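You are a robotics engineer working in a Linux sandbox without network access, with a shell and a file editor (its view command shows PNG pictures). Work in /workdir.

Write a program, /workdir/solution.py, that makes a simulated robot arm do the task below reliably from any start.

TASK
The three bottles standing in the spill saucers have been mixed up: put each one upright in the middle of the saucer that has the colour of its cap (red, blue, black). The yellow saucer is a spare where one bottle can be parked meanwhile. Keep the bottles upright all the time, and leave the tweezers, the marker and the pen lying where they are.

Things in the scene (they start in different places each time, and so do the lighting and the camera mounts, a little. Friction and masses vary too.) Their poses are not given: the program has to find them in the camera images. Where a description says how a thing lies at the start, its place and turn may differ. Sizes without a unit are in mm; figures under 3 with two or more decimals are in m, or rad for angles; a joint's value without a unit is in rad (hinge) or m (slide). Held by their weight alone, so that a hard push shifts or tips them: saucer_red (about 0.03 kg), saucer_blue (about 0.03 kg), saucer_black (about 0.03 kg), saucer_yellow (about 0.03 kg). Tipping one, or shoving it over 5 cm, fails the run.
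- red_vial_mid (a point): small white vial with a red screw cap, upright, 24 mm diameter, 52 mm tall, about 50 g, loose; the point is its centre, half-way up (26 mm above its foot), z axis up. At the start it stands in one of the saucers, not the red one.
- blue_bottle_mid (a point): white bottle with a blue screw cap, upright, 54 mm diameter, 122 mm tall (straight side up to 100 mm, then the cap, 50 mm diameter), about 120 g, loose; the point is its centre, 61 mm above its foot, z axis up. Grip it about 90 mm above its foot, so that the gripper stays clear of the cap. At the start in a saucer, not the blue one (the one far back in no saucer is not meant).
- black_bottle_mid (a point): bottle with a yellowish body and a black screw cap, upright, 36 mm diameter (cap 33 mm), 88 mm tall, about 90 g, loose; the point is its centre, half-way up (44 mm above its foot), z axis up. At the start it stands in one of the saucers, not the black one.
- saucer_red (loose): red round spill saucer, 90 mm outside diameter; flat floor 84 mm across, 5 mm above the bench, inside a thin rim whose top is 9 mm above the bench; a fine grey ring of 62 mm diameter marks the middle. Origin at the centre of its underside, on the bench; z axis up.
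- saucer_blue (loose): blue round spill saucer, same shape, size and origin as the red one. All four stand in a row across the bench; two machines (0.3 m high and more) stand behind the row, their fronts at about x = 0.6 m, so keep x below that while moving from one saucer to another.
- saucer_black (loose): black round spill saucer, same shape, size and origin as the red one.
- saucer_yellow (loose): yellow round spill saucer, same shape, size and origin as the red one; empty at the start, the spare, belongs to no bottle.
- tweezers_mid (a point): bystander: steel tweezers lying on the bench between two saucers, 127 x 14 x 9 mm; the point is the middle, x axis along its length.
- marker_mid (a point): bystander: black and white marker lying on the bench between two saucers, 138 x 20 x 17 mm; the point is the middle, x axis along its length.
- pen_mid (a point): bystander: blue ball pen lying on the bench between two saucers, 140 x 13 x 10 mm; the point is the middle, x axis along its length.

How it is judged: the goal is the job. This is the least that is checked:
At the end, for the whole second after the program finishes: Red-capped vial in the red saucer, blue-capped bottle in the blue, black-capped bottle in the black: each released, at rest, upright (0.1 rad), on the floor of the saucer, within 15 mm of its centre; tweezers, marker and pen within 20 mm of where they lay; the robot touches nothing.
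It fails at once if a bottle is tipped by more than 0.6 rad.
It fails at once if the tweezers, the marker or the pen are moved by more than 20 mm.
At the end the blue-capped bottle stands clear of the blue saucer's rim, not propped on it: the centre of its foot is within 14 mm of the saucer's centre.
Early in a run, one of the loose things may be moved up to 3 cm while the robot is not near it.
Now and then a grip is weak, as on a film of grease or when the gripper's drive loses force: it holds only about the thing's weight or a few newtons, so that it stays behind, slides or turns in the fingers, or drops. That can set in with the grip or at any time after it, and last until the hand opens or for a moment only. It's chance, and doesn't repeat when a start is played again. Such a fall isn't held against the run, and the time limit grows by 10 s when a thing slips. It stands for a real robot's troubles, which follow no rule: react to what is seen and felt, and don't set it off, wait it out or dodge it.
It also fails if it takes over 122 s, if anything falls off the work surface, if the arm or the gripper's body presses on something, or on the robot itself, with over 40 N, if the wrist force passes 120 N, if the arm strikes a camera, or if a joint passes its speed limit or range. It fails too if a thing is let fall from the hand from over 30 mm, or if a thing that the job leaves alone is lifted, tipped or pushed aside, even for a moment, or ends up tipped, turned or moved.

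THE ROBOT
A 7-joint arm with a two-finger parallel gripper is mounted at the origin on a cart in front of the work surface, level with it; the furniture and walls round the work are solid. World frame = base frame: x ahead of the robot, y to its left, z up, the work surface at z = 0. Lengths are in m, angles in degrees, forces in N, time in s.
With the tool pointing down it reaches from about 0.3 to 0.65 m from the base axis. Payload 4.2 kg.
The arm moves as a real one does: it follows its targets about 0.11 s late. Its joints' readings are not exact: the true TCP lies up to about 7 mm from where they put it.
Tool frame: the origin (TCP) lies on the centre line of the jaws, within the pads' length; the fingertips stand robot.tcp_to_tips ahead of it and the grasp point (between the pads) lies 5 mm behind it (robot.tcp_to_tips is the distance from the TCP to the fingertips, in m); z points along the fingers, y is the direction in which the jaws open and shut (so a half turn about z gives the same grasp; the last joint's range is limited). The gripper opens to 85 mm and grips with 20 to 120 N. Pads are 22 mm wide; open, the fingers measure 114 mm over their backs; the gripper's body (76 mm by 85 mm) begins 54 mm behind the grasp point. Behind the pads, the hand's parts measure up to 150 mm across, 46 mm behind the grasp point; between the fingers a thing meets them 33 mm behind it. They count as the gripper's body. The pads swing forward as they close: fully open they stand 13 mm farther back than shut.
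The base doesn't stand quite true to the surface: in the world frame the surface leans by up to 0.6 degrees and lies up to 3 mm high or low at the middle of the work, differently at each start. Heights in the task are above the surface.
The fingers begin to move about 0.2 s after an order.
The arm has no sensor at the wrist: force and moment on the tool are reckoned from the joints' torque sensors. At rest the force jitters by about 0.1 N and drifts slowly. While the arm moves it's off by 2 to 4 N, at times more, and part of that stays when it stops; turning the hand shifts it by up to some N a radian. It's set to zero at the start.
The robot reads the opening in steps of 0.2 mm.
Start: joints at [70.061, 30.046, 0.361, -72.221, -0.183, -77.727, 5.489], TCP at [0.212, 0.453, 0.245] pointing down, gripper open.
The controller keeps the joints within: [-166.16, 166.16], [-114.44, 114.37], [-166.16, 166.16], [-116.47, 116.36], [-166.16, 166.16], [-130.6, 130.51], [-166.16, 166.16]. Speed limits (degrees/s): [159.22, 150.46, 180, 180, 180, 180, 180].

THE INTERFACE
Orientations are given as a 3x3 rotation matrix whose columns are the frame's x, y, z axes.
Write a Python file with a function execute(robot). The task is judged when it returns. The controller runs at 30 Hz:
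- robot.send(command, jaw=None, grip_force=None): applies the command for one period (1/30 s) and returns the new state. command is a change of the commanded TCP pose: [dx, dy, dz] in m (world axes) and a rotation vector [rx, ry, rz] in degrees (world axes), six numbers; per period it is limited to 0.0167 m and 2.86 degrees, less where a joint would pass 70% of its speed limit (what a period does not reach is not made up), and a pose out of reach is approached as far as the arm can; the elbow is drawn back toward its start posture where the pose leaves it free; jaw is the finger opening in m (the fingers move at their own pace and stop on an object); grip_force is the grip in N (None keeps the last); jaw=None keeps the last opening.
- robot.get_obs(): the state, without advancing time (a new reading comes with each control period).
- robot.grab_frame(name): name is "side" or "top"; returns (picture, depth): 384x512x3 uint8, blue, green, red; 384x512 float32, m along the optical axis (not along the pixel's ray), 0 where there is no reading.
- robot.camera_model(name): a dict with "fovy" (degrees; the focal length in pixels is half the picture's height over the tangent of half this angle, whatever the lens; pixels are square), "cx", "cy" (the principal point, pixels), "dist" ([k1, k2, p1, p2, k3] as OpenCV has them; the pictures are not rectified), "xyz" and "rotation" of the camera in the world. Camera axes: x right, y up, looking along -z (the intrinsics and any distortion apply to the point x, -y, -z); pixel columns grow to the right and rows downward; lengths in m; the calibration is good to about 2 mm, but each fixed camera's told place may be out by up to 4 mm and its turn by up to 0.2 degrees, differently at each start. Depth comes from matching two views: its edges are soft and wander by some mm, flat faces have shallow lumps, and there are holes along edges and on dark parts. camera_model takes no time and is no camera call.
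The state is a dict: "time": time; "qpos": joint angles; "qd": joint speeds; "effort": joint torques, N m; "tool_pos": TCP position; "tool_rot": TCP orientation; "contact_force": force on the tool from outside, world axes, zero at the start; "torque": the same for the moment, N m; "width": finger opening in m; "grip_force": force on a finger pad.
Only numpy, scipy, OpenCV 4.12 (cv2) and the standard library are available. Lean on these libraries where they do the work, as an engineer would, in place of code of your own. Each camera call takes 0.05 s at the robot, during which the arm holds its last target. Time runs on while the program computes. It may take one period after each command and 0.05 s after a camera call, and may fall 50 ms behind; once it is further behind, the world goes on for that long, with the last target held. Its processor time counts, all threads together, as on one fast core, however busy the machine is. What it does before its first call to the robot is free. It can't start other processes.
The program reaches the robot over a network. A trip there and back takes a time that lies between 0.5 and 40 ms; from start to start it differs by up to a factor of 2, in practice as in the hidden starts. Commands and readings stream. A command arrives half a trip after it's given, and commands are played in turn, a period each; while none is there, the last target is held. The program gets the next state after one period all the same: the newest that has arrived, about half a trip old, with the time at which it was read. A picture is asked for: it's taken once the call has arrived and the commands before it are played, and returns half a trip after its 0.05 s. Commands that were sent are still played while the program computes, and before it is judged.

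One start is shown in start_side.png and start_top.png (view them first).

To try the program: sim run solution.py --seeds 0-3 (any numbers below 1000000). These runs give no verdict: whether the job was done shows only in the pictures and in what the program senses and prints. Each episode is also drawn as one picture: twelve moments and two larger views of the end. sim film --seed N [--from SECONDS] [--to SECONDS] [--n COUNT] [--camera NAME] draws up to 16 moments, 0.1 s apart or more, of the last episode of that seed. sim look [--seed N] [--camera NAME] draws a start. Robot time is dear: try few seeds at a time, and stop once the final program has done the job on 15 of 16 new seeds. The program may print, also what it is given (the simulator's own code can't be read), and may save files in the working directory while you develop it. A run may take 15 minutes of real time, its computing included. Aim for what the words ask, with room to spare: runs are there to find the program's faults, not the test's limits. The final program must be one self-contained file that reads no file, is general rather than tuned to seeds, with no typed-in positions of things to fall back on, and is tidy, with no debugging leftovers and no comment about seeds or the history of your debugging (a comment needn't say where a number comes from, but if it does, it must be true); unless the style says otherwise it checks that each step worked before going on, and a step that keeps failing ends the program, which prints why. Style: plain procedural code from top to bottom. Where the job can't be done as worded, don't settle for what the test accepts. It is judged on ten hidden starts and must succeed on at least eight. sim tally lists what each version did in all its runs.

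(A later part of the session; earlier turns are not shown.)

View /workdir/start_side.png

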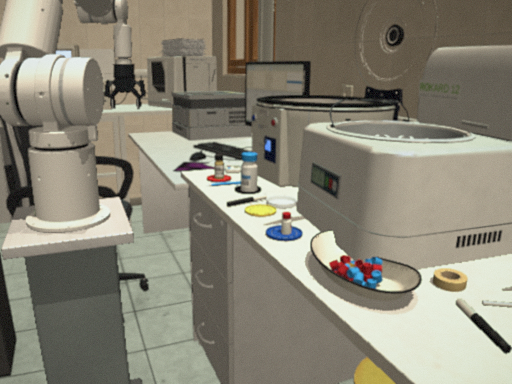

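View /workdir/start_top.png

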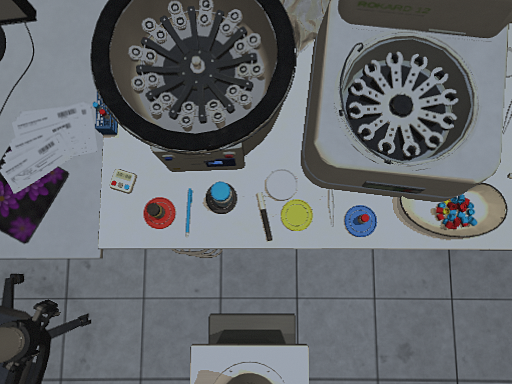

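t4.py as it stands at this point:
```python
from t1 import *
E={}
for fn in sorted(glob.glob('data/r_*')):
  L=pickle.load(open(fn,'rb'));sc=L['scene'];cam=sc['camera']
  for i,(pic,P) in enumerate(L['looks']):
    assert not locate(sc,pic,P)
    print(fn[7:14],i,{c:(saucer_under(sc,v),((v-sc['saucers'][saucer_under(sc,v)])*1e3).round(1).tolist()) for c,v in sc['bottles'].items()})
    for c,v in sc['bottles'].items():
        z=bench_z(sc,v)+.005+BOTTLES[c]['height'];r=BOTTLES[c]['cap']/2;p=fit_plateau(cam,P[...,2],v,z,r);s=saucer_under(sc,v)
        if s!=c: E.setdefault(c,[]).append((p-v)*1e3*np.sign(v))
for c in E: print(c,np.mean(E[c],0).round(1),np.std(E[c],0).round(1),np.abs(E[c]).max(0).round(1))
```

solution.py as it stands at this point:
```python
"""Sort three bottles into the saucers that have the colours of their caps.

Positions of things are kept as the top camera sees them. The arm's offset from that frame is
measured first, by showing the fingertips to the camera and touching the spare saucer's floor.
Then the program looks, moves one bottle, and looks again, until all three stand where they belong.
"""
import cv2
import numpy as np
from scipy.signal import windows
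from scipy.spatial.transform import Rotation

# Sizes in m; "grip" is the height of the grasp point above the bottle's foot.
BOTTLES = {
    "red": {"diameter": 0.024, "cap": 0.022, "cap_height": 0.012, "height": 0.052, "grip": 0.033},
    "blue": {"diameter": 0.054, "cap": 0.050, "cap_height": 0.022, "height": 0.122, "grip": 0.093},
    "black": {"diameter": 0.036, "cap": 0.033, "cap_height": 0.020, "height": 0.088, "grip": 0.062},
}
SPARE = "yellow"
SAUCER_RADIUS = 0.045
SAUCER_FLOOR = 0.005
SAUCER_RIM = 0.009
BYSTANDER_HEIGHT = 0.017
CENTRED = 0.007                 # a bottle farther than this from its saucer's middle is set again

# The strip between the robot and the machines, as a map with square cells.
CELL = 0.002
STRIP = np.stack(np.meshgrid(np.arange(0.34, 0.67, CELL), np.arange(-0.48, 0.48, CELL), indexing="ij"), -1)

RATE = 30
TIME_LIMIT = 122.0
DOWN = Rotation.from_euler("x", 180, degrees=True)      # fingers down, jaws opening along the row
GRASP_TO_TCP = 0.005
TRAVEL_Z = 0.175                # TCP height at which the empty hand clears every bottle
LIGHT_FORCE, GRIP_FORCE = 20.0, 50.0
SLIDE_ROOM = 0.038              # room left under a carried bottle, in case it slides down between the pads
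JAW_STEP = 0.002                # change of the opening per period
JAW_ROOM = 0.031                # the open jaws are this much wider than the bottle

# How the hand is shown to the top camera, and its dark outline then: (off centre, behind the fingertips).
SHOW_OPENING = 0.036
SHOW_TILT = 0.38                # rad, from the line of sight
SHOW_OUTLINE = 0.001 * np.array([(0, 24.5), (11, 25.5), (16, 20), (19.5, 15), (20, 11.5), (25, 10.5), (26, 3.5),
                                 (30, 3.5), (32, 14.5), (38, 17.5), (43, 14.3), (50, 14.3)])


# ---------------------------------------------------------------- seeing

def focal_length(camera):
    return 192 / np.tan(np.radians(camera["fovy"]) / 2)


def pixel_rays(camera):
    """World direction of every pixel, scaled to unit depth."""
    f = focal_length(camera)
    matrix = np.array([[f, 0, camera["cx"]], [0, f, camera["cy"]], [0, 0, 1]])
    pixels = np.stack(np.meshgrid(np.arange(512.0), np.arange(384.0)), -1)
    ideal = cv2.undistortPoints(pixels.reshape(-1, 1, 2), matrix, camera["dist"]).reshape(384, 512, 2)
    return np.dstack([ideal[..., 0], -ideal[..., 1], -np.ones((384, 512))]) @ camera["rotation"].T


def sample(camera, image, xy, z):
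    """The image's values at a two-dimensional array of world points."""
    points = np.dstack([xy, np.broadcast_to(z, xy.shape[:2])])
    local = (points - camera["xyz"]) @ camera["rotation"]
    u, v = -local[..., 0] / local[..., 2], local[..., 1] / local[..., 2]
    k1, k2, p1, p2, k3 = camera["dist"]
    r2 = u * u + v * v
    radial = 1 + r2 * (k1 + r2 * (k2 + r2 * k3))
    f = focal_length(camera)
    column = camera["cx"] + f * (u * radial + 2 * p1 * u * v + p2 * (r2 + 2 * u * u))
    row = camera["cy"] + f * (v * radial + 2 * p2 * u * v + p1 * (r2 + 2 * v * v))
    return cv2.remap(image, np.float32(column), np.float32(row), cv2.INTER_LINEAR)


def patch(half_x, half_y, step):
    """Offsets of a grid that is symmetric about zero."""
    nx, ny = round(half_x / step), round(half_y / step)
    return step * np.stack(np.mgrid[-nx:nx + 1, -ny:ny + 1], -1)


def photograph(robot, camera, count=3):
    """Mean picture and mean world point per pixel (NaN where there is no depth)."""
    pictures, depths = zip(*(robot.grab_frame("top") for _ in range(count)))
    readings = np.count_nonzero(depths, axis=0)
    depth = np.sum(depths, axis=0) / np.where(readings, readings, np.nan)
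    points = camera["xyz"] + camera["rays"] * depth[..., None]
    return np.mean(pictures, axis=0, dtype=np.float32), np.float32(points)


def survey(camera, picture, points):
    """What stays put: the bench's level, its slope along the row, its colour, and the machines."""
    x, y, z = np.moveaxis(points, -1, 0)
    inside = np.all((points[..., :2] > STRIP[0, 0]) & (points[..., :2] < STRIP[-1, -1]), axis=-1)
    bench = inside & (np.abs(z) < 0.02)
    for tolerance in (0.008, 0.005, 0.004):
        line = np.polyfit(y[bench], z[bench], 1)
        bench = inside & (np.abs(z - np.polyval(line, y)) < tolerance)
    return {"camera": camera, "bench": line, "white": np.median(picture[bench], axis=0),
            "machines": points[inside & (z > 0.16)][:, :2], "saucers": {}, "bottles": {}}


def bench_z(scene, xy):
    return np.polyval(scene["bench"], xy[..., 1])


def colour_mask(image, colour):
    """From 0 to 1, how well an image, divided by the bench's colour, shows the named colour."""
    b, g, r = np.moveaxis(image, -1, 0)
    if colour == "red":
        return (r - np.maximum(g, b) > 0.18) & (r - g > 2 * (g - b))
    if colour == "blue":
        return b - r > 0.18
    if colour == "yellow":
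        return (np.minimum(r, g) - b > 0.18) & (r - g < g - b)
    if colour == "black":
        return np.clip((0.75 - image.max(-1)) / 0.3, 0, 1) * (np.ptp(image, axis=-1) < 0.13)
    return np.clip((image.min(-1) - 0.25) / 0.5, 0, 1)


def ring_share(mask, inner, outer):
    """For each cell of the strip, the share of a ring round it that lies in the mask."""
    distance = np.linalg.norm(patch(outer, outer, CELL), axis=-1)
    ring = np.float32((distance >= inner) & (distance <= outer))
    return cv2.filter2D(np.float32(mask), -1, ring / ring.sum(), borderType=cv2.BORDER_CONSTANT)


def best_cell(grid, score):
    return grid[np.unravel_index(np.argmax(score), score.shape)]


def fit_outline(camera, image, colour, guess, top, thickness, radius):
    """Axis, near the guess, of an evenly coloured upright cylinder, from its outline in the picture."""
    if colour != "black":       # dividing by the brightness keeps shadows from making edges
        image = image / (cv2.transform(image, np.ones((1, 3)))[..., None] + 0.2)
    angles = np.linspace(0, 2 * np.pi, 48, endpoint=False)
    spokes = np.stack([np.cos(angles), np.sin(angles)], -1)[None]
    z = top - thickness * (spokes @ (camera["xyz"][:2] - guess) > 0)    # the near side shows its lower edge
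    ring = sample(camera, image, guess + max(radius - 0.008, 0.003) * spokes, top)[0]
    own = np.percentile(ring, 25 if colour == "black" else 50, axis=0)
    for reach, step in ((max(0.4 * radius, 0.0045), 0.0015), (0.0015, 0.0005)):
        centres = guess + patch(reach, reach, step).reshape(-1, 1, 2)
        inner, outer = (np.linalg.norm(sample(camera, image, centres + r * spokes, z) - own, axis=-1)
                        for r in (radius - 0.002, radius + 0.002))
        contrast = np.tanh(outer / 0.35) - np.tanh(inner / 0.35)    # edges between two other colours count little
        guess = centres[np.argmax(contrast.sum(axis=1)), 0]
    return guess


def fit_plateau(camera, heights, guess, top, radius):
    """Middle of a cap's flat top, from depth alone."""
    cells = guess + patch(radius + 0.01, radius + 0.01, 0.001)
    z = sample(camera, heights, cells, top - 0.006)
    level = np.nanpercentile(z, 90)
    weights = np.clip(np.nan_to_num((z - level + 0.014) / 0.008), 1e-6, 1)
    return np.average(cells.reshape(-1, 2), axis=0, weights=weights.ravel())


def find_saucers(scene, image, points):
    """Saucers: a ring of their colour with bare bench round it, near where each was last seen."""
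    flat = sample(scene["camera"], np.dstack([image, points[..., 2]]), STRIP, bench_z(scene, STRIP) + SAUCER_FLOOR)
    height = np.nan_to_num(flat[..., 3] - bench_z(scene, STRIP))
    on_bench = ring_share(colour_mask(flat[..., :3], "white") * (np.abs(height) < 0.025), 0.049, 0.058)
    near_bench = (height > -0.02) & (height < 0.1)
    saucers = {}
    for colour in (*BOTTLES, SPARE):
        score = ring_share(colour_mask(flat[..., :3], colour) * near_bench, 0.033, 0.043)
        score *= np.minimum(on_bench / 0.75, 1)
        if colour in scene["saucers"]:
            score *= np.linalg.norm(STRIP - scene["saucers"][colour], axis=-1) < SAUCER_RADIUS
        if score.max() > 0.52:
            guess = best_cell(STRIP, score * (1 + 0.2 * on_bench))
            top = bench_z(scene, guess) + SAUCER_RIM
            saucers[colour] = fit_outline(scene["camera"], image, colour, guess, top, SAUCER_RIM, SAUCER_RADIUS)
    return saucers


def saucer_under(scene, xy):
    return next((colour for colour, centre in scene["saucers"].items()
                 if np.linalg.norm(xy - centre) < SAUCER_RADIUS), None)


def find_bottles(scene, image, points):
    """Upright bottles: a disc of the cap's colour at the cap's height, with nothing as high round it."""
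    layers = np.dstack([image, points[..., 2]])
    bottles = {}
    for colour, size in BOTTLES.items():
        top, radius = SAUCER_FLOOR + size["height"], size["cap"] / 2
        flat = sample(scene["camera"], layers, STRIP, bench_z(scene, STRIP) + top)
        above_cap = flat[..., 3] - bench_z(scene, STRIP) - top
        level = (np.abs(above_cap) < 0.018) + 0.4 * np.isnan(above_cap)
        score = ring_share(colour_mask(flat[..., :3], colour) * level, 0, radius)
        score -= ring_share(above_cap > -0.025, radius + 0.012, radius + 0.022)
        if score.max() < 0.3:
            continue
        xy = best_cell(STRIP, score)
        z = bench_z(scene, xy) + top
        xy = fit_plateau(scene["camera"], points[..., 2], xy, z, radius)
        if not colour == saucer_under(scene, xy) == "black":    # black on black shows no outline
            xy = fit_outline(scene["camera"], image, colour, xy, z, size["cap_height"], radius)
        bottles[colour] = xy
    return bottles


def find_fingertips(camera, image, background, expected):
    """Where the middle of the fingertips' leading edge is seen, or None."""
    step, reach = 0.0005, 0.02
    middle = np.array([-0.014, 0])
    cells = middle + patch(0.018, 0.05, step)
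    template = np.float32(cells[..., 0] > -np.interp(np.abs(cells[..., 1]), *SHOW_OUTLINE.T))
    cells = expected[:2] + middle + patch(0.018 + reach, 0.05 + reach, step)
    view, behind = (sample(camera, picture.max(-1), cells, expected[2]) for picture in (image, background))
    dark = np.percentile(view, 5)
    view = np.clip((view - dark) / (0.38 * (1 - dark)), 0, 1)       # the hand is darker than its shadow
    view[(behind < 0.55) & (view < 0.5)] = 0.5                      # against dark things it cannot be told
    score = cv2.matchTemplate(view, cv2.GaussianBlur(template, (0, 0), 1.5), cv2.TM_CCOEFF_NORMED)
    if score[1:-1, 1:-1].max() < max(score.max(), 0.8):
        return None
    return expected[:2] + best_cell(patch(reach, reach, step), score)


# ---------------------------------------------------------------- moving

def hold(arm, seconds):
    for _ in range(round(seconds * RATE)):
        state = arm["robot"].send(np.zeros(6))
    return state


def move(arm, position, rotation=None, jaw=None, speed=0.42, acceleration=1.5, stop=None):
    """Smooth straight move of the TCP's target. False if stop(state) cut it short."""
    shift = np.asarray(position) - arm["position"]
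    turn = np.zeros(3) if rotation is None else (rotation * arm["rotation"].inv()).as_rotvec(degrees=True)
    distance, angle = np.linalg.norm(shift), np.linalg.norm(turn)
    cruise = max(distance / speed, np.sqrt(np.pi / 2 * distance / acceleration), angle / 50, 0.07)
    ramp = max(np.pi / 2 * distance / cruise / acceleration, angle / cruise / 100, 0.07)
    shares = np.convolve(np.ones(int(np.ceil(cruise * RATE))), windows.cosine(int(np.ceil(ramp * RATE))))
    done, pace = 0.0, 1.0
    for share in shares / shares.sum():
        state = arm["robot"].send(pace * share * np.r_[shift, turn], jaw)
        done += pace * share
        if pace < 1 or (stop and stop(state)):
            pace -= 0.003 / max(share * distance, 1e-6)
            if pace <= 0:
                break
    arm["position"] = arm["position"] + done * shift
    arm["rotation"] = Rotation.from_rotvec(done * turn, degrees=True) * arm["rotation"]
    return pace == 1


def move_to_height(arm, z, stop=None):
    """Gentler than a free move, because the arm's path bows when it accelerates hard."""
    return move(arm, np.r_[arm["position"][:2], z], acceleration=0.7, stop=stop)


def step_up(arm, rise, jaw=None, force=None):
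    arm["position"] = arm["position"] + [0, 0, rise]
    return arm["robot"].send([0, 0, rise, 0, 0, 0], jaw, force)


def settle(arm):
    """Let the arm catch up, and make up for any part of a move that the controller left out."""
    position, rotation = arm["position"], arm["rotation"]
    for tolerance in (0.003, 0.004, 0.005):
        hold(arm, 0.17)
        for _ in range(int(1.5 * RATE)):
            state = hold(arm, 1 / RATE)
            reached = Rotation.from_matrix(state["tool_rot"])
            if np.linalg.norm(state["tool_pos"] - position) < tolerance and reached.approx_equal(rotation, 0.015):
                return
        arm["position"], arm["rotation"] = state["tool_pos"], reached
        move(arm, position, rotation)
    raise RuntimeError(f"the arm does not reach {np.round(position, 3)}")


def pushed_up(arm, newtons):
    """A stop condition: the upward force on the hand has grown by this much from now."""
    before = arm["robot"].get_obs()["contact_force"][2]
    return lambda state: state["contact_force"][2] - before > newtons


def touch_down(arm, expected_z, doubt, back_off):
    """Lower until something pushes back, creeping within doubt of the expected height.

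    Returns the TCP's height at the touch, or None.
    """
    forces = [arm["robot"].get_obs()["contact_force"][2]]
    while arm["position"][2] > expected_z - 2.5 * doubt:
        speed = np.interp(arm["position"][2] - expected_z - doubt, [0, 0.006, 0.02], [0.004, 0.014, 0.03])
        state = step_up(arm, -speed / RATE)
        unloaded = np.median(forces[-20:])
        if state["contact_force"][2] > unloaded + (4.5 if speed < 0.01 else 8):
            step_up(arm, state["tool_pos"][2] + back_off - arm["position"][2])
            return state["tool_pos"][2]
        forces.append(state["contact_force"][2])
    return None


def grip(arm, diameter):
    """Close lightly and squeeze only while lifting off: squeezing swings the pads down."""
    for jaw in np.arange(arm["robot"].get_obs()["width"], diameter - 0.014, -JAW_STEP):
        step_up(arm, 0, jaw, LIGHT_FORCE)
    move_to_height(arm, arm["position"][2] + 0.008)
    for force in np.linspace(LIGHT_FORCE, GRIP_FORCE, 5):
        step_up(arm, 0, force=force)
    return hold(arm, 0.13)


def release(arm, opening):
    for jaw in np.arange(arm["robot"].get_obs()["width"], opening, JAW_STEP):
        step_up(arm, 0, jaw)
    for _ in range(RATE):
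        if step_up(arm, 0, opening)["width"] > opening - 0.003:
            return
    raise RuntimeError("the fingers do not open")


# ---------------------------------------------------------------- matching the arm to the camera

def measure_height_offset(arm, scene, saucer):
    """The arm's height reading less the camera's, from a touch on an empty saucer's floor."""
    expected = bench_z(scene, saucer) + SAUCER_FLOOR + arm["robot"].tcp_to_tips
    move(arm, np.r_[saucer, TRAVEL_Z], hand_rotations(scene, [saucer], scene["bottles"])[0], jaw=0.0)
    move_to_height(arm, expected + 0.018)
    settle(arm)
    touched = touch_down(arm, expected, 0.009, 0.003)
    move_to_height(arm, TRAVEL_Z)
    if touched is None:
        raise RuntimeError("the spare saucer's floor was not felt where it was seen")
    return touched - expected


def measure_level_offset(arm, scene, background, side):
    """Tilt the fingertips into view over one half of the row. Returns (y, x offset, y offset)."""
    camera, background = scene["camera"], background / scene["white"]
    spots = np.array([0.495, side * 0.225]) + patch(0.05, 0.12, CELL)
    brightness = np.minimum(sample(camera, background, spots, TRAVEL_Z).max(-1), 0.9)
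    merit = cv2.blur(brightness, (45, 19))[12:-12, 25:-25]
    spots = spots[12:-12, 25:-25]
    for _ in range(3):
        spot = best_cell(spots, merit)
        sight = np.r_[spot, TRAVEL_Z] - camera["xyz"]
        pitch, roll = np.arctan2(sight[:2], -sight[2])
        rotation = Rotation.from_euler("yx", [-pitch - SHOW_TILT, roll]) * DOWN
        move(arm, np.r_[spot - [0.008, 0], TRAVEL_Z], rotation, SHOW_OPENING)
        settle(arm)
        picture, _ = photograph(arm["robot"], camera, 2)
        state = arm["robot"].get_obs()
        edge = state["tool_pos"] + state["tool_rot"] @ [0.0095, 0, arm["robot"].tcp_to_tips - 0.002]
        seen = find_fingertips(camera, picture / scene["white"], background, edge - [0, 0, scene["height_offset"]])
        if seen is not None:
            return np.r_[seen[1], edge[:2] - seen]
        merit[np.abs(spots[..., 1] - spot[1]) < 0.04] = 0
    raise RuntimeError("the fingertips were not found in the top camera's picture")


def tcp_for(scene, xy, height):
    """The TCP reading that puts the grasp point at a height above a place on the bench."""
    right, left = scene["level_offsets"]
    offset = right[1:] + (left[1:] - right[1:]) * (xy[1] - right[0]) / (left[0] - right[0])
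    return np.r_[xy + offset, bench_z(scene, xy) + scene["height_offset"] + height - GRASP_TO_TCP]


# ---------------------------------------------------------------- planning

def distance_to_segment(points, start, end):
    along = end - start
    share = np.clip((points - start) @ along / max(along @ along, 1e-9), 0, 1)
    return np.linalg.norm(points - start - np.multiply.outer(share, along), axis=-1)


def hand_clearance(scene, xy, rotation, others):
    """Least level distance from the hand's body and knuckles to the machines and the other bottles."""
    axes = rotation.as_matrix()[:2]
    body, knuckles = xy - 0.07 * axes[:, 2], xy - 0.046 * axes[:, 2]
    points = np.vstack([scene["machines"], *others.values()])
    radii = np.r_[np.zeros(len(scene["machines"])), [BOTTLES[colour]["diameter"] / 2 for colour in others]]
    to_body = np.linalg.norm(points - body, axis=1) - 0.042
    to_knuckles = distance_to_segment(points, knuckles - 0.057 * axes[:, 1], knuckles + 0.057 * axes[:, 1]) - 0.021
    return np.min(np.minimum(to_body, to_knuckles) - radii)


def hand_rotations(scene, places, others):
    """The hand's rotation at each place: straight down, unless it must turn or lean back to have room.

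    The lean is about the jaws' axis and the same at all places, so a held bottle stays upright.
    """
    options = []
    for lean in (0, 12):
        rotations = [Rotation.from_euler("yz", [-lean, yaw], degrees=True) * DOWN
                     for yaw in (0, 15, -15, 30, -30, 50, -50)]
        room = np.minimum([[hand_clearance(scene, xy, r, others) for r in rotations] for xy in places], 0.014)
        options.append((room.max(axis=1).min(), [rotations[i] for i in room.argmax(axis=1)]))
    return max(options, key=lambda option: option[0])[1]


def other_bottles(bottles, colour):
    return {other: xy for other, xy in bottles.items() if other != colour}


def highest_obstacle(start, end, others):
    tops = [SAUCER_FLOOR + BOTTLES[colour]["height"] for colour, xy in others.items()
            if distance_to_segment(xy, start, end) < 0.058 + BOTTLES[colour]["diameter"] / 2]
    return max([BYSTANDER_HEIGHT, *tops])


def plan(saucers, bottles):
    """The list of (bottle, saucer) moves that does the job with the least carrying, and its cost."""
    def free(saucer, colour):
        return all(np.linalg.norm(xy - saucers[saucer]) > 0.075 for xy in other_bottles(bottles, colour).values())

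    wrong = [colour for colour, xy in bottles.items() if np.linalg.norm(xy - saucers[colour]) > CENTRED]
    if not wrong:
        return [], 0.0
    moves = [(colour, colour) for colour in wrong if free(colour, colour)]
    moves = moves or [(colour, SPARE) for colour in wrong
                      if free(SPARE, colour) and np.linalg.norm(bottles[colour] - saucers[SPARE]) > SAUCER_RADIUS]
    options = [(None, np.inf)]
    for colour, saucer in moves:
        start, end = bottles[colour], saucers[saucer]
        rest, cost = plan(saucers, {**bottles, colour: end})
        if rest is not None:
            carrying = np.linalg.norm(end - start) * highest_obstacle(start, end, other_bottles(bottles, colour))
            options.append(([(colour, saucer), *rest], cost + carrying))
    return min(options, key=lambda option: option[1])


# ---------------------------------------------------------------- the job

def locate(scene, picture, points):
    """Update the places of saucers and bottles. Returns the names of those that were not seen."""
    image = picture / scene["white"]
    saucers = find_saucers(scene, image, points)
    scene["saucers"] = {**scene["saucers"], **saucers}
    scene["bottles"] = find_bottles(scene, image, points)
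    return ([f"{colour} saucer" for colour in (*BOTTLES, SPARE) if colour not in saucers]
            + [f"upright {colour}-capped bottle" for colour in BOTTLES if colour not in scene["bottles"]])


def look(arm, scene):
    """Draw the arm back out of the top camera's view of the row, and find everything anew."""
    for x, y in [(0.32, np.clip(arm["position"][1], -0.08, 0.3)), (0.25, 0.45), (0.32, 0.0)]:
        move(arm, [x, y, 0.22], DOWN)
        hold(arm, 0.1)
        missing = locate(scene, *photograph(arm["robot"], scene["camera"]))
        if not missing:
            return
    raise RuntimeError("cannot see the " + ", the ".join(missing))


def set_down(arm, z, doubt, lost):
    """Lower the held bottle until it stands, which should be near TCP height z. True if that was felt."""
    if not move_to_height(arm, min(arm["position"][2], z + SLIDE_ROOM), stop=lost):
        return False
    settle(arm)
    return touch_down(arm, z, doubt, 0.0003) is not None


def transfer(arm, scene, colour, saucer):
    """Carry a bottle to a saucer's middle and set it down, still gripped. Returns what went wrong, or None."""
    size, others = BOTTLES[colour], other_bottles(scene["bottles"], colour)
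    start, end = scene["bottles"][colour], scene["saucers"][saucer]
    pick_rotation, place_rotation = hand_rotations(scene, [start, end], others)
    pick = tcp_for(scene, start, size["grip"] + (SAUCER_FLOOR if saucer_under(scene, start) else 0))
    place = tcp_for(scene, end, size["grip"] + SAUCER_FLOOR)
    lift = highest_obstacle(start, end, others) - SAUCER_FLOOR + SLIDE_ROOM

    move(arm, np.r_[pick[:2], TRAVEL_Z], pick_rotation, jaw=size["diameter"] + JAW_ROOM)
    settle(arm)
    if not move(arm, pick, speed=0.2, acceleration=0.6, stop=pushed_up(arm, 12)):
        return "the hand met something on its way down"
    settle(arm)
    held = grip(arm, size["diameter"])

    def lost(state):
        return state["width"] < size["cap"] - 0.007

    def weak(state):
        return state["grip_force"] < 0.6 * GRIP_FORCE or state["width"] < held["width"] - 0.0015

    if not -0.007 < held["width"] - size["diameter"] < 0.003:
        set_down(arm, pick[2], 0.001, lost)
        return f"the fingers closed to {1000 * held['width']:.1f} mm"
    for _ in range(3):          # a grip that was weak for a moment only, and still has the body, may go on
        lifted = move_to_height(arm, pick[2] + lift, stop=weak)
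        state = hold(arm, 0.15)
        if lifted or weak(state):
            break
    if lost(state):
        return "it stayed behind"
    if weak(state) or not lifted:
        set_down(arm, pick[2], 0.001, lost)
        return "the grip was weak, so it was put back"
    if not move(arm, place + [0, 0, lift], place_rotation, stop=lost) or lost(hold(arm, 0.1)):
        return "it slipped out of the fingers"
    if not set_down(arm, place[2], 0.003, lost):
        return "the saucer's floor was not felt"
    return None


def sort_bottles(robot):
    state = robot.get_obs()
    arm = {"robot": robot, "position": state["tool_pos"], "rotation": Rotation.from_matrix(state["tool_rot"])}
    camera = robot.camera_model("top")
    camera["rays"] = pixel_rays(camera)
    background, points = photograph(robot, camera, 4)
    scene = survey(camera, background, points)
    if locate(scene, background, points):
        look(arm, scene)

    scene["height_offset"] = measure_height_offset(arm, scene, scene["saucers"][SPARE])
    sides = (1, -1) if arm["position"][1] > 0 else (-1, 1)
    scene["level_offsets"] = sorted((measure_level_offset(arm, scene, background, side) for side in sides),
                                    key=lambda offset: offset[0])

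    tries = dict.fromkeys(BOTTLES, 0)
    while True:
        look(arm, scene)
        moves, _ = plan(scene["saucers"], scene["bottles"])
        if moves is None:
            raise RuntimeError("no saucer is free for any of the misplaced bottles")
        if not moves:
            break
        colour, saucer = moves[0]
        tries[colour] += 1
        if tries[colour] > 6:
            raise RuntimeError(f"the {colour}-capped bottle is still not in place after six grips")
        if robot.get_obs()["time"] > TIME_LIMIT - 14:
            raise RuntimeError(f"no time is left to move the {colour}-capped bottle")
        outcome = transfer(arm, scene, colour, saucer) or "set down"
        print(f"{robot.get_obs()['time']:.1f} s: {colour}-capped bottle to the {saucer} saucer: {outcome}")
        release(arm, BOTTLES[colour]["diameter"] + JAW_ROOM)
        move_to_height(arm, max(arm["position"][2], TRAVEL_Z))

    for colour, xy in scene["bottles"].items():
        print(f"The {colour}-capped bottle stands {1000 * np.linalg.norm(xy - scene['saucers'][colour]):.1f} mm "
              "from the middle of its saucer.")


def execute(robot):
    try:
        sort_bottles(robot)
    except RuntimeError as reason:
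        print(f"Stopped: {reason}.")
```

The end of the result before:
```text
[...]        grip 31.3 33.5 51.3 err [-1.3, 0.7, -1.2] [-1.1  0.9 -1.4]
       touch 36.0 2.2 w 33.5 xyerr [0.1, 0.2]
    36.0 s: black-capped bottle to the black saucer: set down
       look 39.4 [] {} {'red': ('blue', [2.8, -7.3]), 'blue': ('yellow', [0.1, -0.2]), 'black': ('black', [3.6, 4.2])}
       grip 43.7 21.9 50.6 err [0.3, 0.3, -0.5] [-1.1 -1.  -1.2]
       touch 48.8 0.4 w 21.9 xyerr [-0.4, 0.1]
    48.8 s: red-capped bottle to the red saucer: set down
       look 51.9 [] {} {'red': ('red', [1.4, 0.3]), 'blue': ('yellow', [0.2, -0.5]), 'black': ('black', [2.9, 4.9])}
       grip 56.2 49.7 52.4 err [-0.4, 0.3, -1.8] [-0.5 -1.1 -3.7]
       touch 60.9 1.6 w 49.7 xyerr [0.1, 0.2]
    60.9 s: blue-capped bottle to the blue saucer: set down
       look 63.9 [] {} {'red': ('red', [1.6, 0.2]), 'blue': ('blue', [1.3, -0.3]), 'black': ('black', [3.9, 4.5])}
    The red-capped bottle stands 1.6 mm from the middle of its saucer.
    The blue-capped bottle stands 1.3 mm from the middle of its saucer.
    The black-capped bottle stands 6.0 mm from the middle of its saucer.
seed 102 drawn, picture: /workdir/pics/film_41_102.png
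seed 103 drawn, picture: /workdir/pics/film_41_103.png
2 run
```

```bash
cd /workdir; python3 - <<'E'
s=open('solution.py').read()
a='    z = sample(camera, heights, cells, top - 0.006)\n'
assert a in s
s=s.replace(a,'    z = sample(camera, heights, cells, top - 0.014)     # the soft depth edge takes in part of the near side\n')
open('solution.py','w').write(s)
E
python3 t4.py | tail -3; sim run solution.py --seeds 200-207
```

```text
red [0.8 1. ] [1.7 1.9] [4.5 6. ]
blue [0.9 1.1] [1.3 1.6] [3.5 4.5]
black [0.8 1.5] [1.7 1.5] [5.  4.4]
seed 200: ran (68.09 s, 0.47 s of it while the program computed)
  peaks (forces smoothed over 0.04 s; joint_speed as a share of its limit): {'wrist_N': 39.56, 'joint_speed': 0.46}
  printed:
    23.7 s: blue-capped bottle to the yellow saucer: set down
    36.4 s: black-capped bottle to the black saucer: set down
    49.5 s: red-capped bottle to the red saucer: set down
    64.0 s: blue-capped bottle to the blue saucer: set down
    The red-capped bottle stands 1.0 mm from the middle of its saucer.
    The blue-capped bottle stands 2.2 mm from the middle of its saucer.
    The black-capped bottle stands 2.7 mm from the middle of its saucer.
seed 201: ran (65.26 s, 0.46 s of it while the program computed)
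  peaks (forces smoothed over 0.04 s; joint_speed as a share of its limit): {'wrist_N': 18.93, 'joint_speed': 0.47}
  printed:
    20.8 s: red-capped bottle to the yellow saucer: set down
    33.7 s: blue-capped bottle to the blue saucer: set down
    48.3 s: black-capped bottle to the black saucer: set down
    60.8 s: red-capped bottle to the red saucer: set down
    The red-capped bottle stands 3.3 mm from the middle of its saucer.
    The blue-capped bottle stands 0.5 mm from the middle of its saucer.
    The black-capped bottle stands 4.3 mm from the middle of its saucer.
seed 202: ran (67.89 s, 0.47 s of it while the program computed)
  peaks (forces smoothed over 0.04 s; joint_speed as a share of its limit): {'wrist_N': 15.5, 'joint_speed': 0.45}
  printed:
    24.3 s: black-capped bottle to the yellow saucer: set down
    36.3 s: red-capped bottle to the red saucer: set down
    51.2 s: blue-capped bottle to the blue saucer: set down
    63.2 s: black-capped bottle to the black saucer: set down
    The red-capped bottle stands 2.7 mm from the middle of its saucer.
    The blue-capped bottle stands 3.5 mm from the middle of its saucer.
    The black-capped bottle stands 4.1 mm from the middle of its saucer.
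seed 203: ran (82.53 s, 0.57 s of it while the program computed)
  peaks (forces smoothed over 0.04 s; joint_speed as a share of its limit): {'wrist_N': 20.41, 'joint_speed': 0.47}
  printed:
    21.4 s: blue-capped bottle to the yellow saucer: set down
    30.9 s: black-capped bottle to the black saucer: the grip was weak, so it was put back
    39.9 s: black-capped bottle to the black saucer: the grip was weak, so it was put back
    51.3 s: black-capped bottle to the black saucer: set down
    64.4 s: red-capped bottle to the red saucer: set down
    78.1 s: blue-capped bottle to the blue saucer: set down
    The red-capped bottle stands 1.0 mm from the middle of its saucer.
    The blue-capped bottle stands 3.2 mm from the middle of its saucer.
    The black-capped bottle stands 1.6 mm from the middle of its saucer.
seed 204: ran (66.04 s, 0.43 s of it while the program computed)
  peaks (forces smoothed over 0.04 s; joint_speed as a share of its limit): {'wrist_N': 26.74, 'joint_speed': 0.46}
  printed:
    21.2 s: red-capped bottle to the yellow saucer: set down
    34.3 s: blue-capped bottle to the blue saucer: set down
    47.6 s: black-capped bottle to the black saucer: set down
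    61.4 s: red-capped bottle to the red saucer: set down
    The red-capped bottle stands 1.9 mm from the middle of its saucer.
    The blue-capped bottle stands 2.8 mm from the middle of its saucer.
    The black-capped bottle stands 1.8 mm from the middle of its saucer.
seed 205: ran (66.73 s, 0.45 s of it while the program computed)
  peaks (forces smoothed over 0.04 s; joint_speed as a share of its limit): {'wrist_N': 15.76, 'joint_speed': 0.52}
  printed:
    22.1 s: black-capped bottle to the yellow saucer: set down
    36.4 s: red-capped bottle to the red saucer: set down
    48.2 s: blue-capped bottle to the blue saucer: set down
    62.4 s: black-capped bottle to the black saucer: set down
    The red-capped bottle stands 1.0 mm from the middle of its saucer.
    The blue-capped bottle stands 2.0 mm from the middle of its saucer.
    The black-capped bottle stands 2.4 mm from the middle of its saucer.
seed 206: ran (65.73 s, 0.45 s of it while the program computed)
  peaks (forces smoothed over 0.04 s; joint_speed as a share of its limit): {'wrist_N': 28.67, 'joint_speed': 0.46}
  printed:
    20.5 s: black-capped bottle to the yellow saucer: set down
    33.2 s: red-capped bottle to the red saucer: set down
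    46.1 s: blue-capped bottle to the blue saucer: set down
    61.0 s: black-capped bottle to the black saucer: set down
    The red-capped bottle stands 2.1 mm from the middle of its saucer.
    The blue-capped bottle stands 1.3 mm from the middle of its saucer.
    The black-capped bottle stands 1.4 mm from the middle of its saucer.
seed 207: ran (65.47 s, 0.45 s of it while the program computed)
  peaks (forces smoothed over 0.04 s; joint_speed as a share of its limit): {'wrist_N': 20.66, 'joint_speed': 0.53}
  printed:
    21.2 s: blue-capped bottle to the yellow saucer: set down
    34.7 s: black-capped bottle to the black saucer: set down
    48.1 s: red-capped bottle to the red saucer: set down
    61.2 s: blue-capped bottle to the blue saucer: set down
    The red-capped bottle stands 2.8 mm from the middle of its saucer.
    The blue-capped bottle stands 0.8 mm from the middle of its saucer.
    The black-capped bottle stands 3.0 mm from the middle of its saucer.
seed 200 drawn, picture: /workdir/pics/film_49_200.png
seed 201 drawn, picture: /workdir/pics/film_49_201.png
seed 202 drawn, picture: /workdir/pics/film_49_202.png
seed 203 drawn, picture: /workdir/pics/film_49_203.png
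seed 204 drawn, picture: /workdir/pics/film_49_204.png
seed 205 drawn, picture: /workdir/pics/film_49_205.png
seed 206 drawn, picture: /workdir/pics/film_49_206.png
seed 207 drawn, picture: /workdir/pics/film_49_207.png
8 run
```

```bash
cd /workdir; sim run solution.py --seeds 208-215; sim film --seed 200 --n 2 --camera top; sim look --seed 200 --camera top; ls -t pics | head -3; python3 -c "
import cv2,glob
for f in glob.glob('pics/*200*'): print(f,cv2.imread(f).shape)"
```

```text
seed 208: ran (82.02 s, 0.61 s of it while the program computed)
  peaks (forces smoothed over 0.04 s; joint_speed as a share of its limit): {'wrist_N': 32.18, 'joint_speed': 0.49}
  printed:
    19.6 s: blue-capped bottle to the yellow saucer: set down
    29.2 s: black-capped bottle to the black saucer: the grip was weak, so it was put back
    41.0 s: black-capped bottle to the black saucer: set down
    54.4 s: red-capped bottle to the red saucer: set down
    64.1 s: blue-capped bottle to the blue saucer: the grip was weak, so it was put back
    77.5 s: blue-capped bottle to the blue saucer: set down
    The red-capped bottle stands 1.3 mm from the middle of its saucer.
    The blue-capped bottle stands 2.6 mm from the middle of its saucer.
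    The black-capped bottle stands 2.5 mm from the middle of its saucer.
seed 209: ran (69.41 s, 0.46 s of it while the program computed)
  peaks (forces smoothed over 0.04 s; joint_speed as a share of its limit): {'wrist_N': 20.51, 'joint_speed': 0.49}
  printed:
    25.6 s: red-capped bottle to the yellow saucer: set down
    38.8 s: blue-capped bottle to the blue saucer: set down
    51.6 s: black-capped bottle to the black saucer: set down
    64.9 s: red-capped bottle to the red saucer: set down
    The red-capped bottle stands 2.0 mm from the middle of its saucer.
    The blue-capped bottle stands 2.2 mm from the middle of its saucer.
    The black-capped bottle stands 3.2 mm from the middle of its saucer.
seed 210: ran (67.53 s, 0.46 s of it while the program computed)
  peaks (forces smoothed over 0.04 s; joint_speed as a share of its limit): {'wrist_N': 29.21, 'joint_speed': 0.49}
  printed:
    21.9 s: black-capped bottle to the yellow saucer: set down
    37.2 s: red-capped bottle to the red saucer: set down
    50.1 s: blue-capped bottle to the blue saucer: set down
    63.2 s: black-capped bottle to the black saucer: set down
    The red-capped bottle stands 3.1 mm from the middle of its saucer.
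    The blue-capped bottle stands 3.2 mm from the middle of its saucer.
    The black-capped bottle stands 2.9 mm from the middle of its saucer.
seed 211: ran (62.65 s, 0.46 s of it while the program computed)
  peaks (forces smoothed over 0.04 s; joint_speed as a share of its limit): {'wrist_N': 30.62, 'joint_speed': 0.45}
  printed:
    20.1 s: black-capped bottle to the yellow saucer: set down
    33.2 s: red-capped bottle to the red saucer: set down
    47.4 s: blue-capped bottle to the blue saucer: set down
    58.4 s: black-capped bottle to the black saucer: set down
    The red-capped bottle stands 2.0 mm from the middle of its saucer.
    The blue-capped bottle stands 3.3 mm from the middle of its saucer.
    The black-capped bottle stands 5.5 mm from the middle of its saucer.
seed 212: ran (63.42 s, 0.45 s of it while the program computed)
  peaks (forces smoothed over 0.04 s; joint_speed as a share of its limit): {'wrist_N': 38.62, 'joint_speed': 0.5}
  printed:
    19.7 s: blue-capped bottle to the yellow saucer: set down
    33.2 s: black-capped bottle to the black saucer: set down
    46.8 s: red-capped bottle to the red saucer: set down
    59.3 s: blue-capped bottle to the blue saucer: set down
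    The red-capped bottle stands 4.6 mm from the middle of its saucer.
    The blue-capped bottle stands 2.5 mm from the middle of its saucer.
    The black-capped bottle stands 1.6 mm from the middle of its saucer.
seed 213: ran (66.78 s, 0.46 s of it while the program computed)
  peaks (forces smoothed over 0.04 s; joint_speed as a share of its limit): {'wrist_N': 14.48, 'joint_speed': 0.5}
  printed:
    22.3 s: black-capped bottle to the yellow saucer: set down
    34.9 s: red-capped bottle to the red saucer: set down
    47.1 s: blue-capped bottle to the blue saucer: set down
    62.5 s: black-capped bottle to the black saucer: set down
    The red-capped bottle stands 1.4 mm from the middle of its saucer.
    The blue-capped bottle stands 2.4 mm from the middle of its saucer.
    The black-capped bottle stands 2.1 mm from the middle of its saucer.
seed 214: ran (68.48 s, 0.47 s of it while the program computed)
  peaks (forces smoothed over 0.04 s; joint_speed as a share of its limit): {'wrist_N': 14.57, 'joint_speed': 0.45}
  printed:
    24.5 s: red-capped bottle to the yellow saucer: set down
    38.9 s: blue-capped bottle to the blue saucer: set down
    51.5 s: black-capped bottle to the black saucer: set down
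    64.1 s: red-capped bottle to the red saucer: set down
    The red-capped bottle stands 2.1 mm from the middle of its saucer.
    The blue-capped bottle stands 3.0 mm from the middle of its saucer.
    The black-capped bottle stands 2.8 mm from the middle of its saucer.
seed 215: ran (77.73 s, 0.54 s of it while the program computed)
  peaks (forces smoothed over 0.04 s; joint_speed as a share of its limit): {'wrist_N': 18.01, 'joint_speed': 0.51}
  printed:
    22.1 s: red-capped bottle to the yellow saucer: set down
    35.2 s: blue-capped bottle to the blue saucer: set down
    46.9 s: black-capped bottle to the black saucer: the grip was weak, so it was put back
    59.3 s: black-capped bottle to the black saucer: set down
    73.0 s: red-capped bottle to the red saucer: set down
    The red-capped bottle stands 2.1 mm from the middle of its saucer.
    The blue-capped bottle stands 4.8 mm from the middle of its saucer.
    The black-capped bottle stands 0.9 mm from the middle of its saucer.
seed 208 drawn, picture: /workdir/pics/film_57_208.png
seed 209 drawn, picture: /workdir/pics/film_57_209.png
seed 210 drawn, picture: /workdir/pics/film_57_210.png
seed 211 drawn, picture: /workdir/pics/film_57_211.png
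seed 212 drawn, picture: /workdir/pics/film_57_212.png
seed 213 drawn, picture: /workdir/pics/film_57_213.png
seed 214 drawn, picture: /workdir/pics/film_57_214.png
seed 215 drawn, picture: /workdir/pics/film_57_215.png
8 run
picture: /workdir/pics/part_1_200.png
picture: /workdir/pics/look_1.png
look_1.png
part_1_200.png
film_57_215.png
pics/film_49_200.png (1125, 1200, 3)
pics/part_1_200.png (450, 1200, 3)
```

```bash
cd /workdir; for s in $(seq 201 215); do sim film --seed $s --n 2 --camera top >/dev/null; done; python3 - <<'E'
import cv2,glob,numpy as np
T=[];S=[]
for s in range(200,216):
    im=cv2.imread(sorted(glob.glob(f'pics/part_*_{s}.png'))[-1]);a,b=im[195:305,120:490],im[195:305,720:1090]
    T.append(np.hstack([a,b,cv2.convertScaleAbs(cv2.absdiff(a,b),alpha=2)]))
    S.append(cv2.resize(cv2.imread(glob.glob(f'pics/film_*_{s}.png')[-1])[820:990,800:1000],None,fx=2,fy=2))
cv2.imwrite('a.png',np.vstack(T));cv2.imwrite('b.png',np.vstack([np.hstack(S[i:i+4]) for i in range(0,16,4)]))
E
sim tally | tail -30; grep -n -i -E 'seed|debug|open\(|pickle' solution.py; awk 'length>120' solution.py
```

View /workdir/a.png

View /workdir/b.png

```text
versions 1-2: 7 runs
version 3, probe2.py: 1 runs, on seeds 0; peak wrist force 54 N, highest fall 0 mm, largest shift of a thing to be left alone 0 mm
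version 4, dev.py: 2 runs, on seeds 0-1; peak wrist force 50 N, highest fall 0 mm, largest shift of a thing to be left alone 1 mm
version 5, dev.py: 4 runs, on seeds 2-5; peak wrist force 54 N, highest fall 0 mm, largest shift of a thing to be left alone 1 mm
version 6, dev.py: 6 runs, on seeds 6-11; peak wrist force 31 N, highest fall 0 mm, largest shift of a thing to be left alone 0 mm
version 7, dev.py: 4 runs, on seeds 6,12-14; peak wrist force 24 N, highest fall 1 mm, largest shift of a thing to be left alone 0 mm
version 8, dev_lean.py: 1 runs, on seeds 2; peak wrist force 17 N, highest fall 0 mm, largest shift of a thing to be left alone 0 mm
version 9, dev_cal.py: 1 runs, on seeds 14; peak wrist force 7 N, highest fall 0 mm, largest shift of a thing to be left alone 0 mm
version 10, dev.py: 4 runs, on seeds 14-17; peak wrist force 41 N, highest fall 0 mm, largest shift of a thing to be left alone 0 mm
version 11, solution.py: 8 runs, on seeds 100-107; peak wrist force 44 N, highest fall 0 mm, largest shift of a thing to be left alone 1 mm
version 12, dev.py: 1 runs, on seeds 102; peak wrist force 44 N, highest fall 0 mm, largest shift of a thing to be left alone 0 mm
version 13, dev.py: 2 runs, on seeds 102-103; peak wrist force 44 N, highest fall 0 mm, largest shift of a thing to be left alone 0 mm
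version 14, solution.py as it stands: 16 runs, on seeds 200-215; peak wrist force 40 N, highest fall 0 mm, largest shift of a thing to be left alone 1 mm
```

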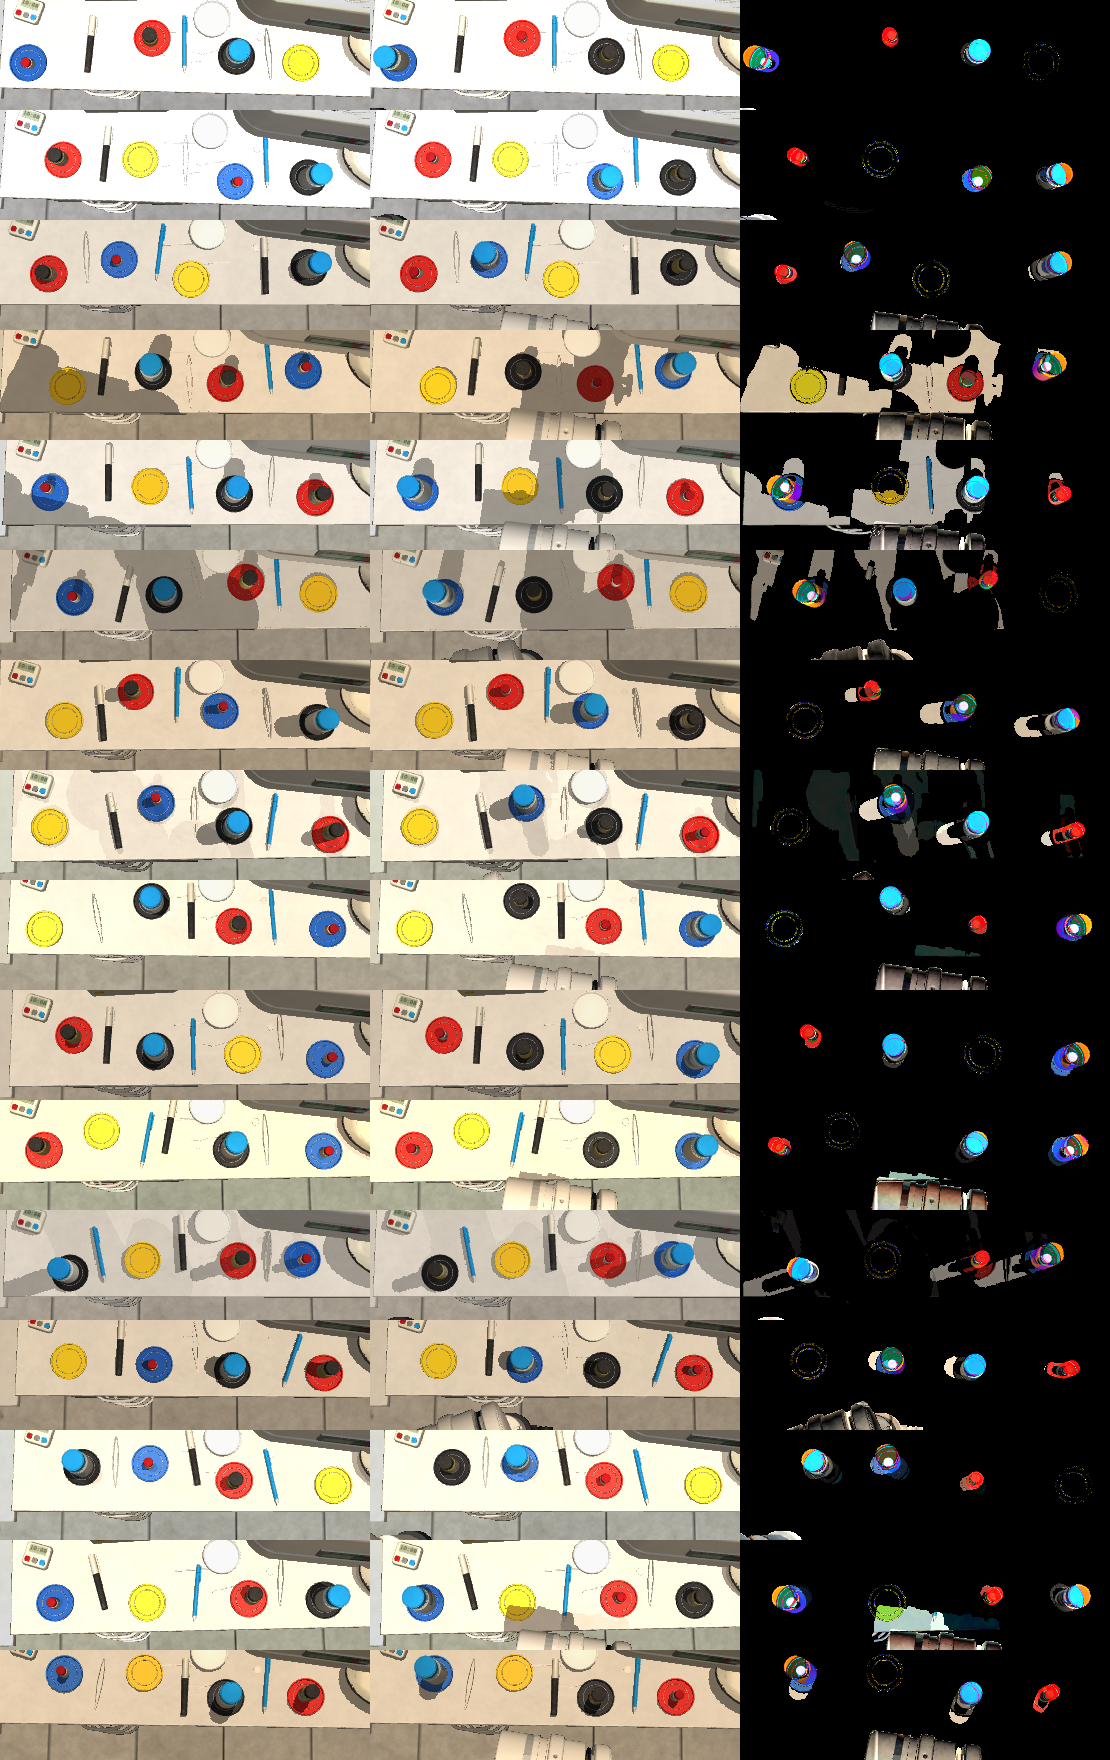

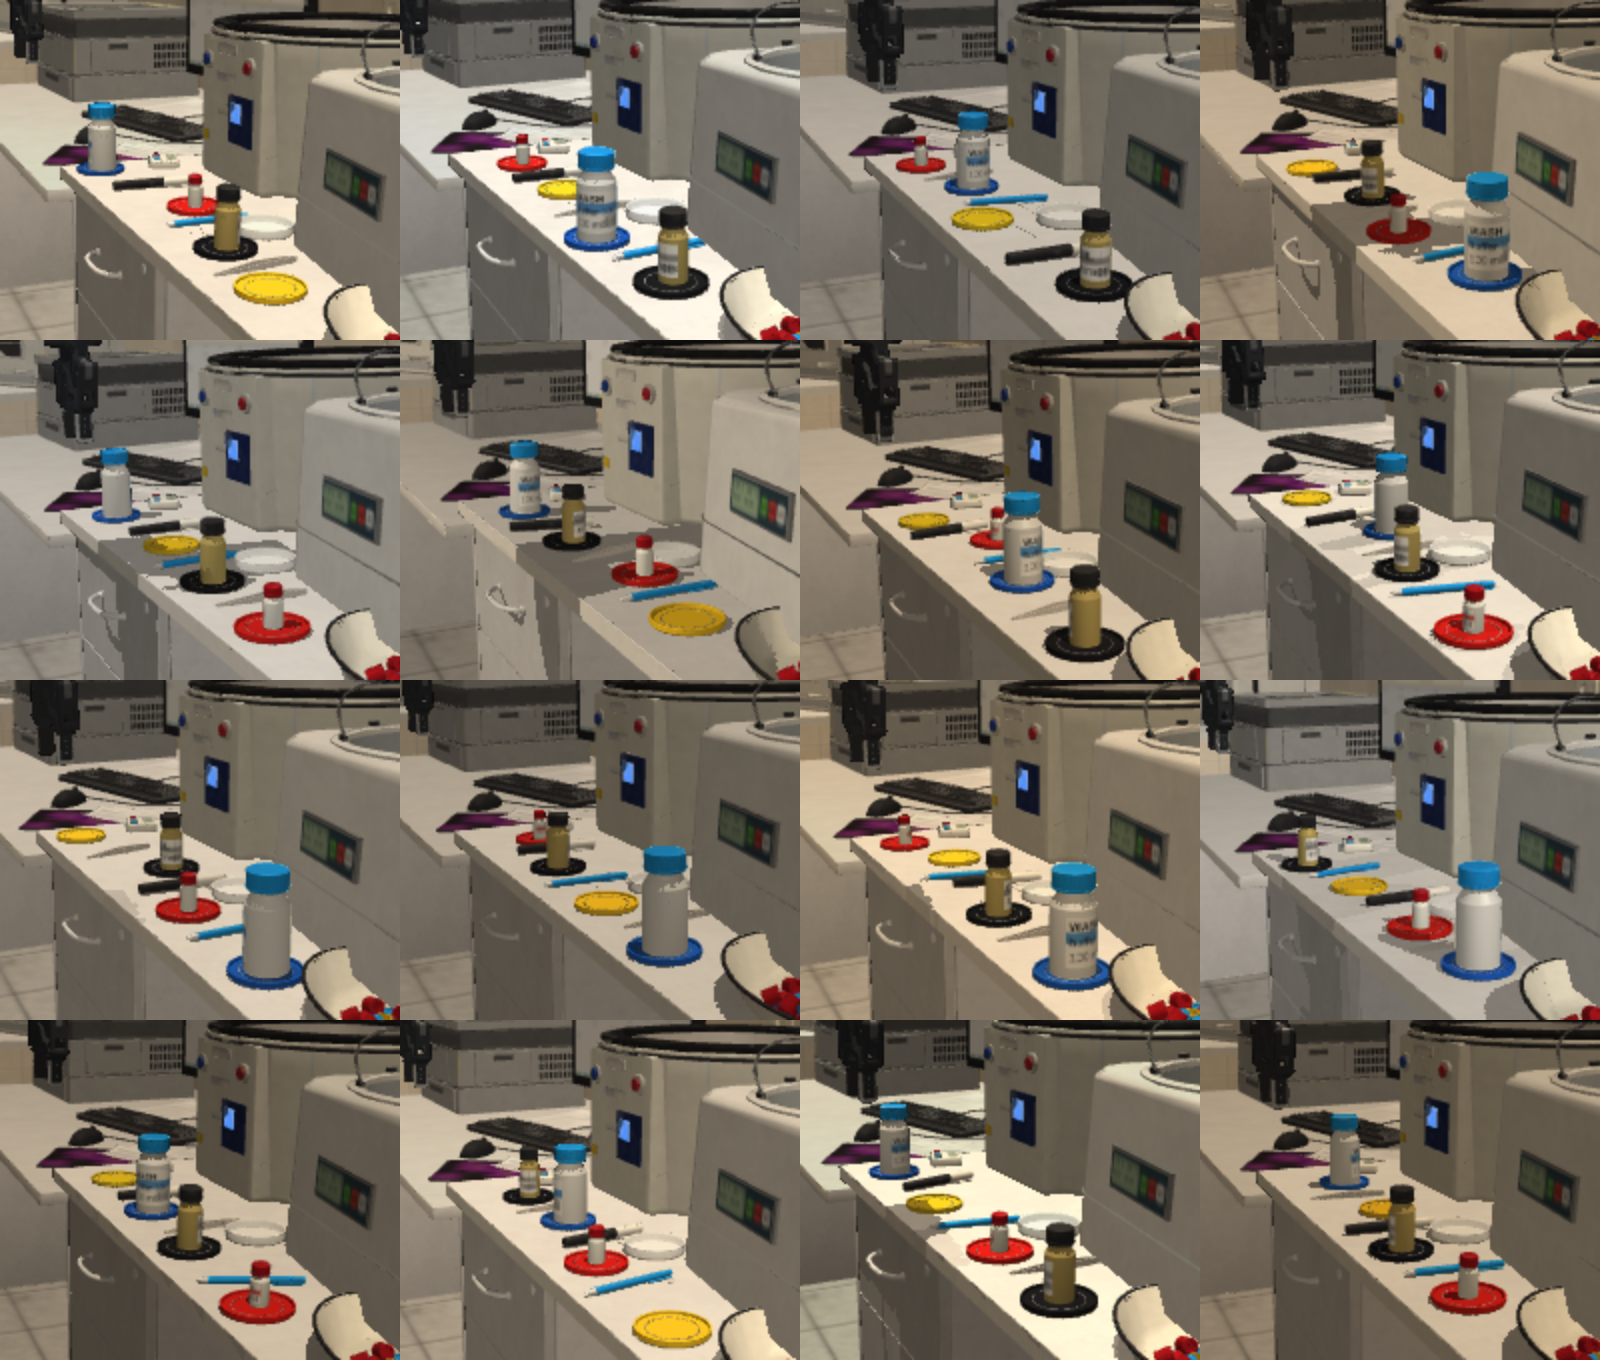

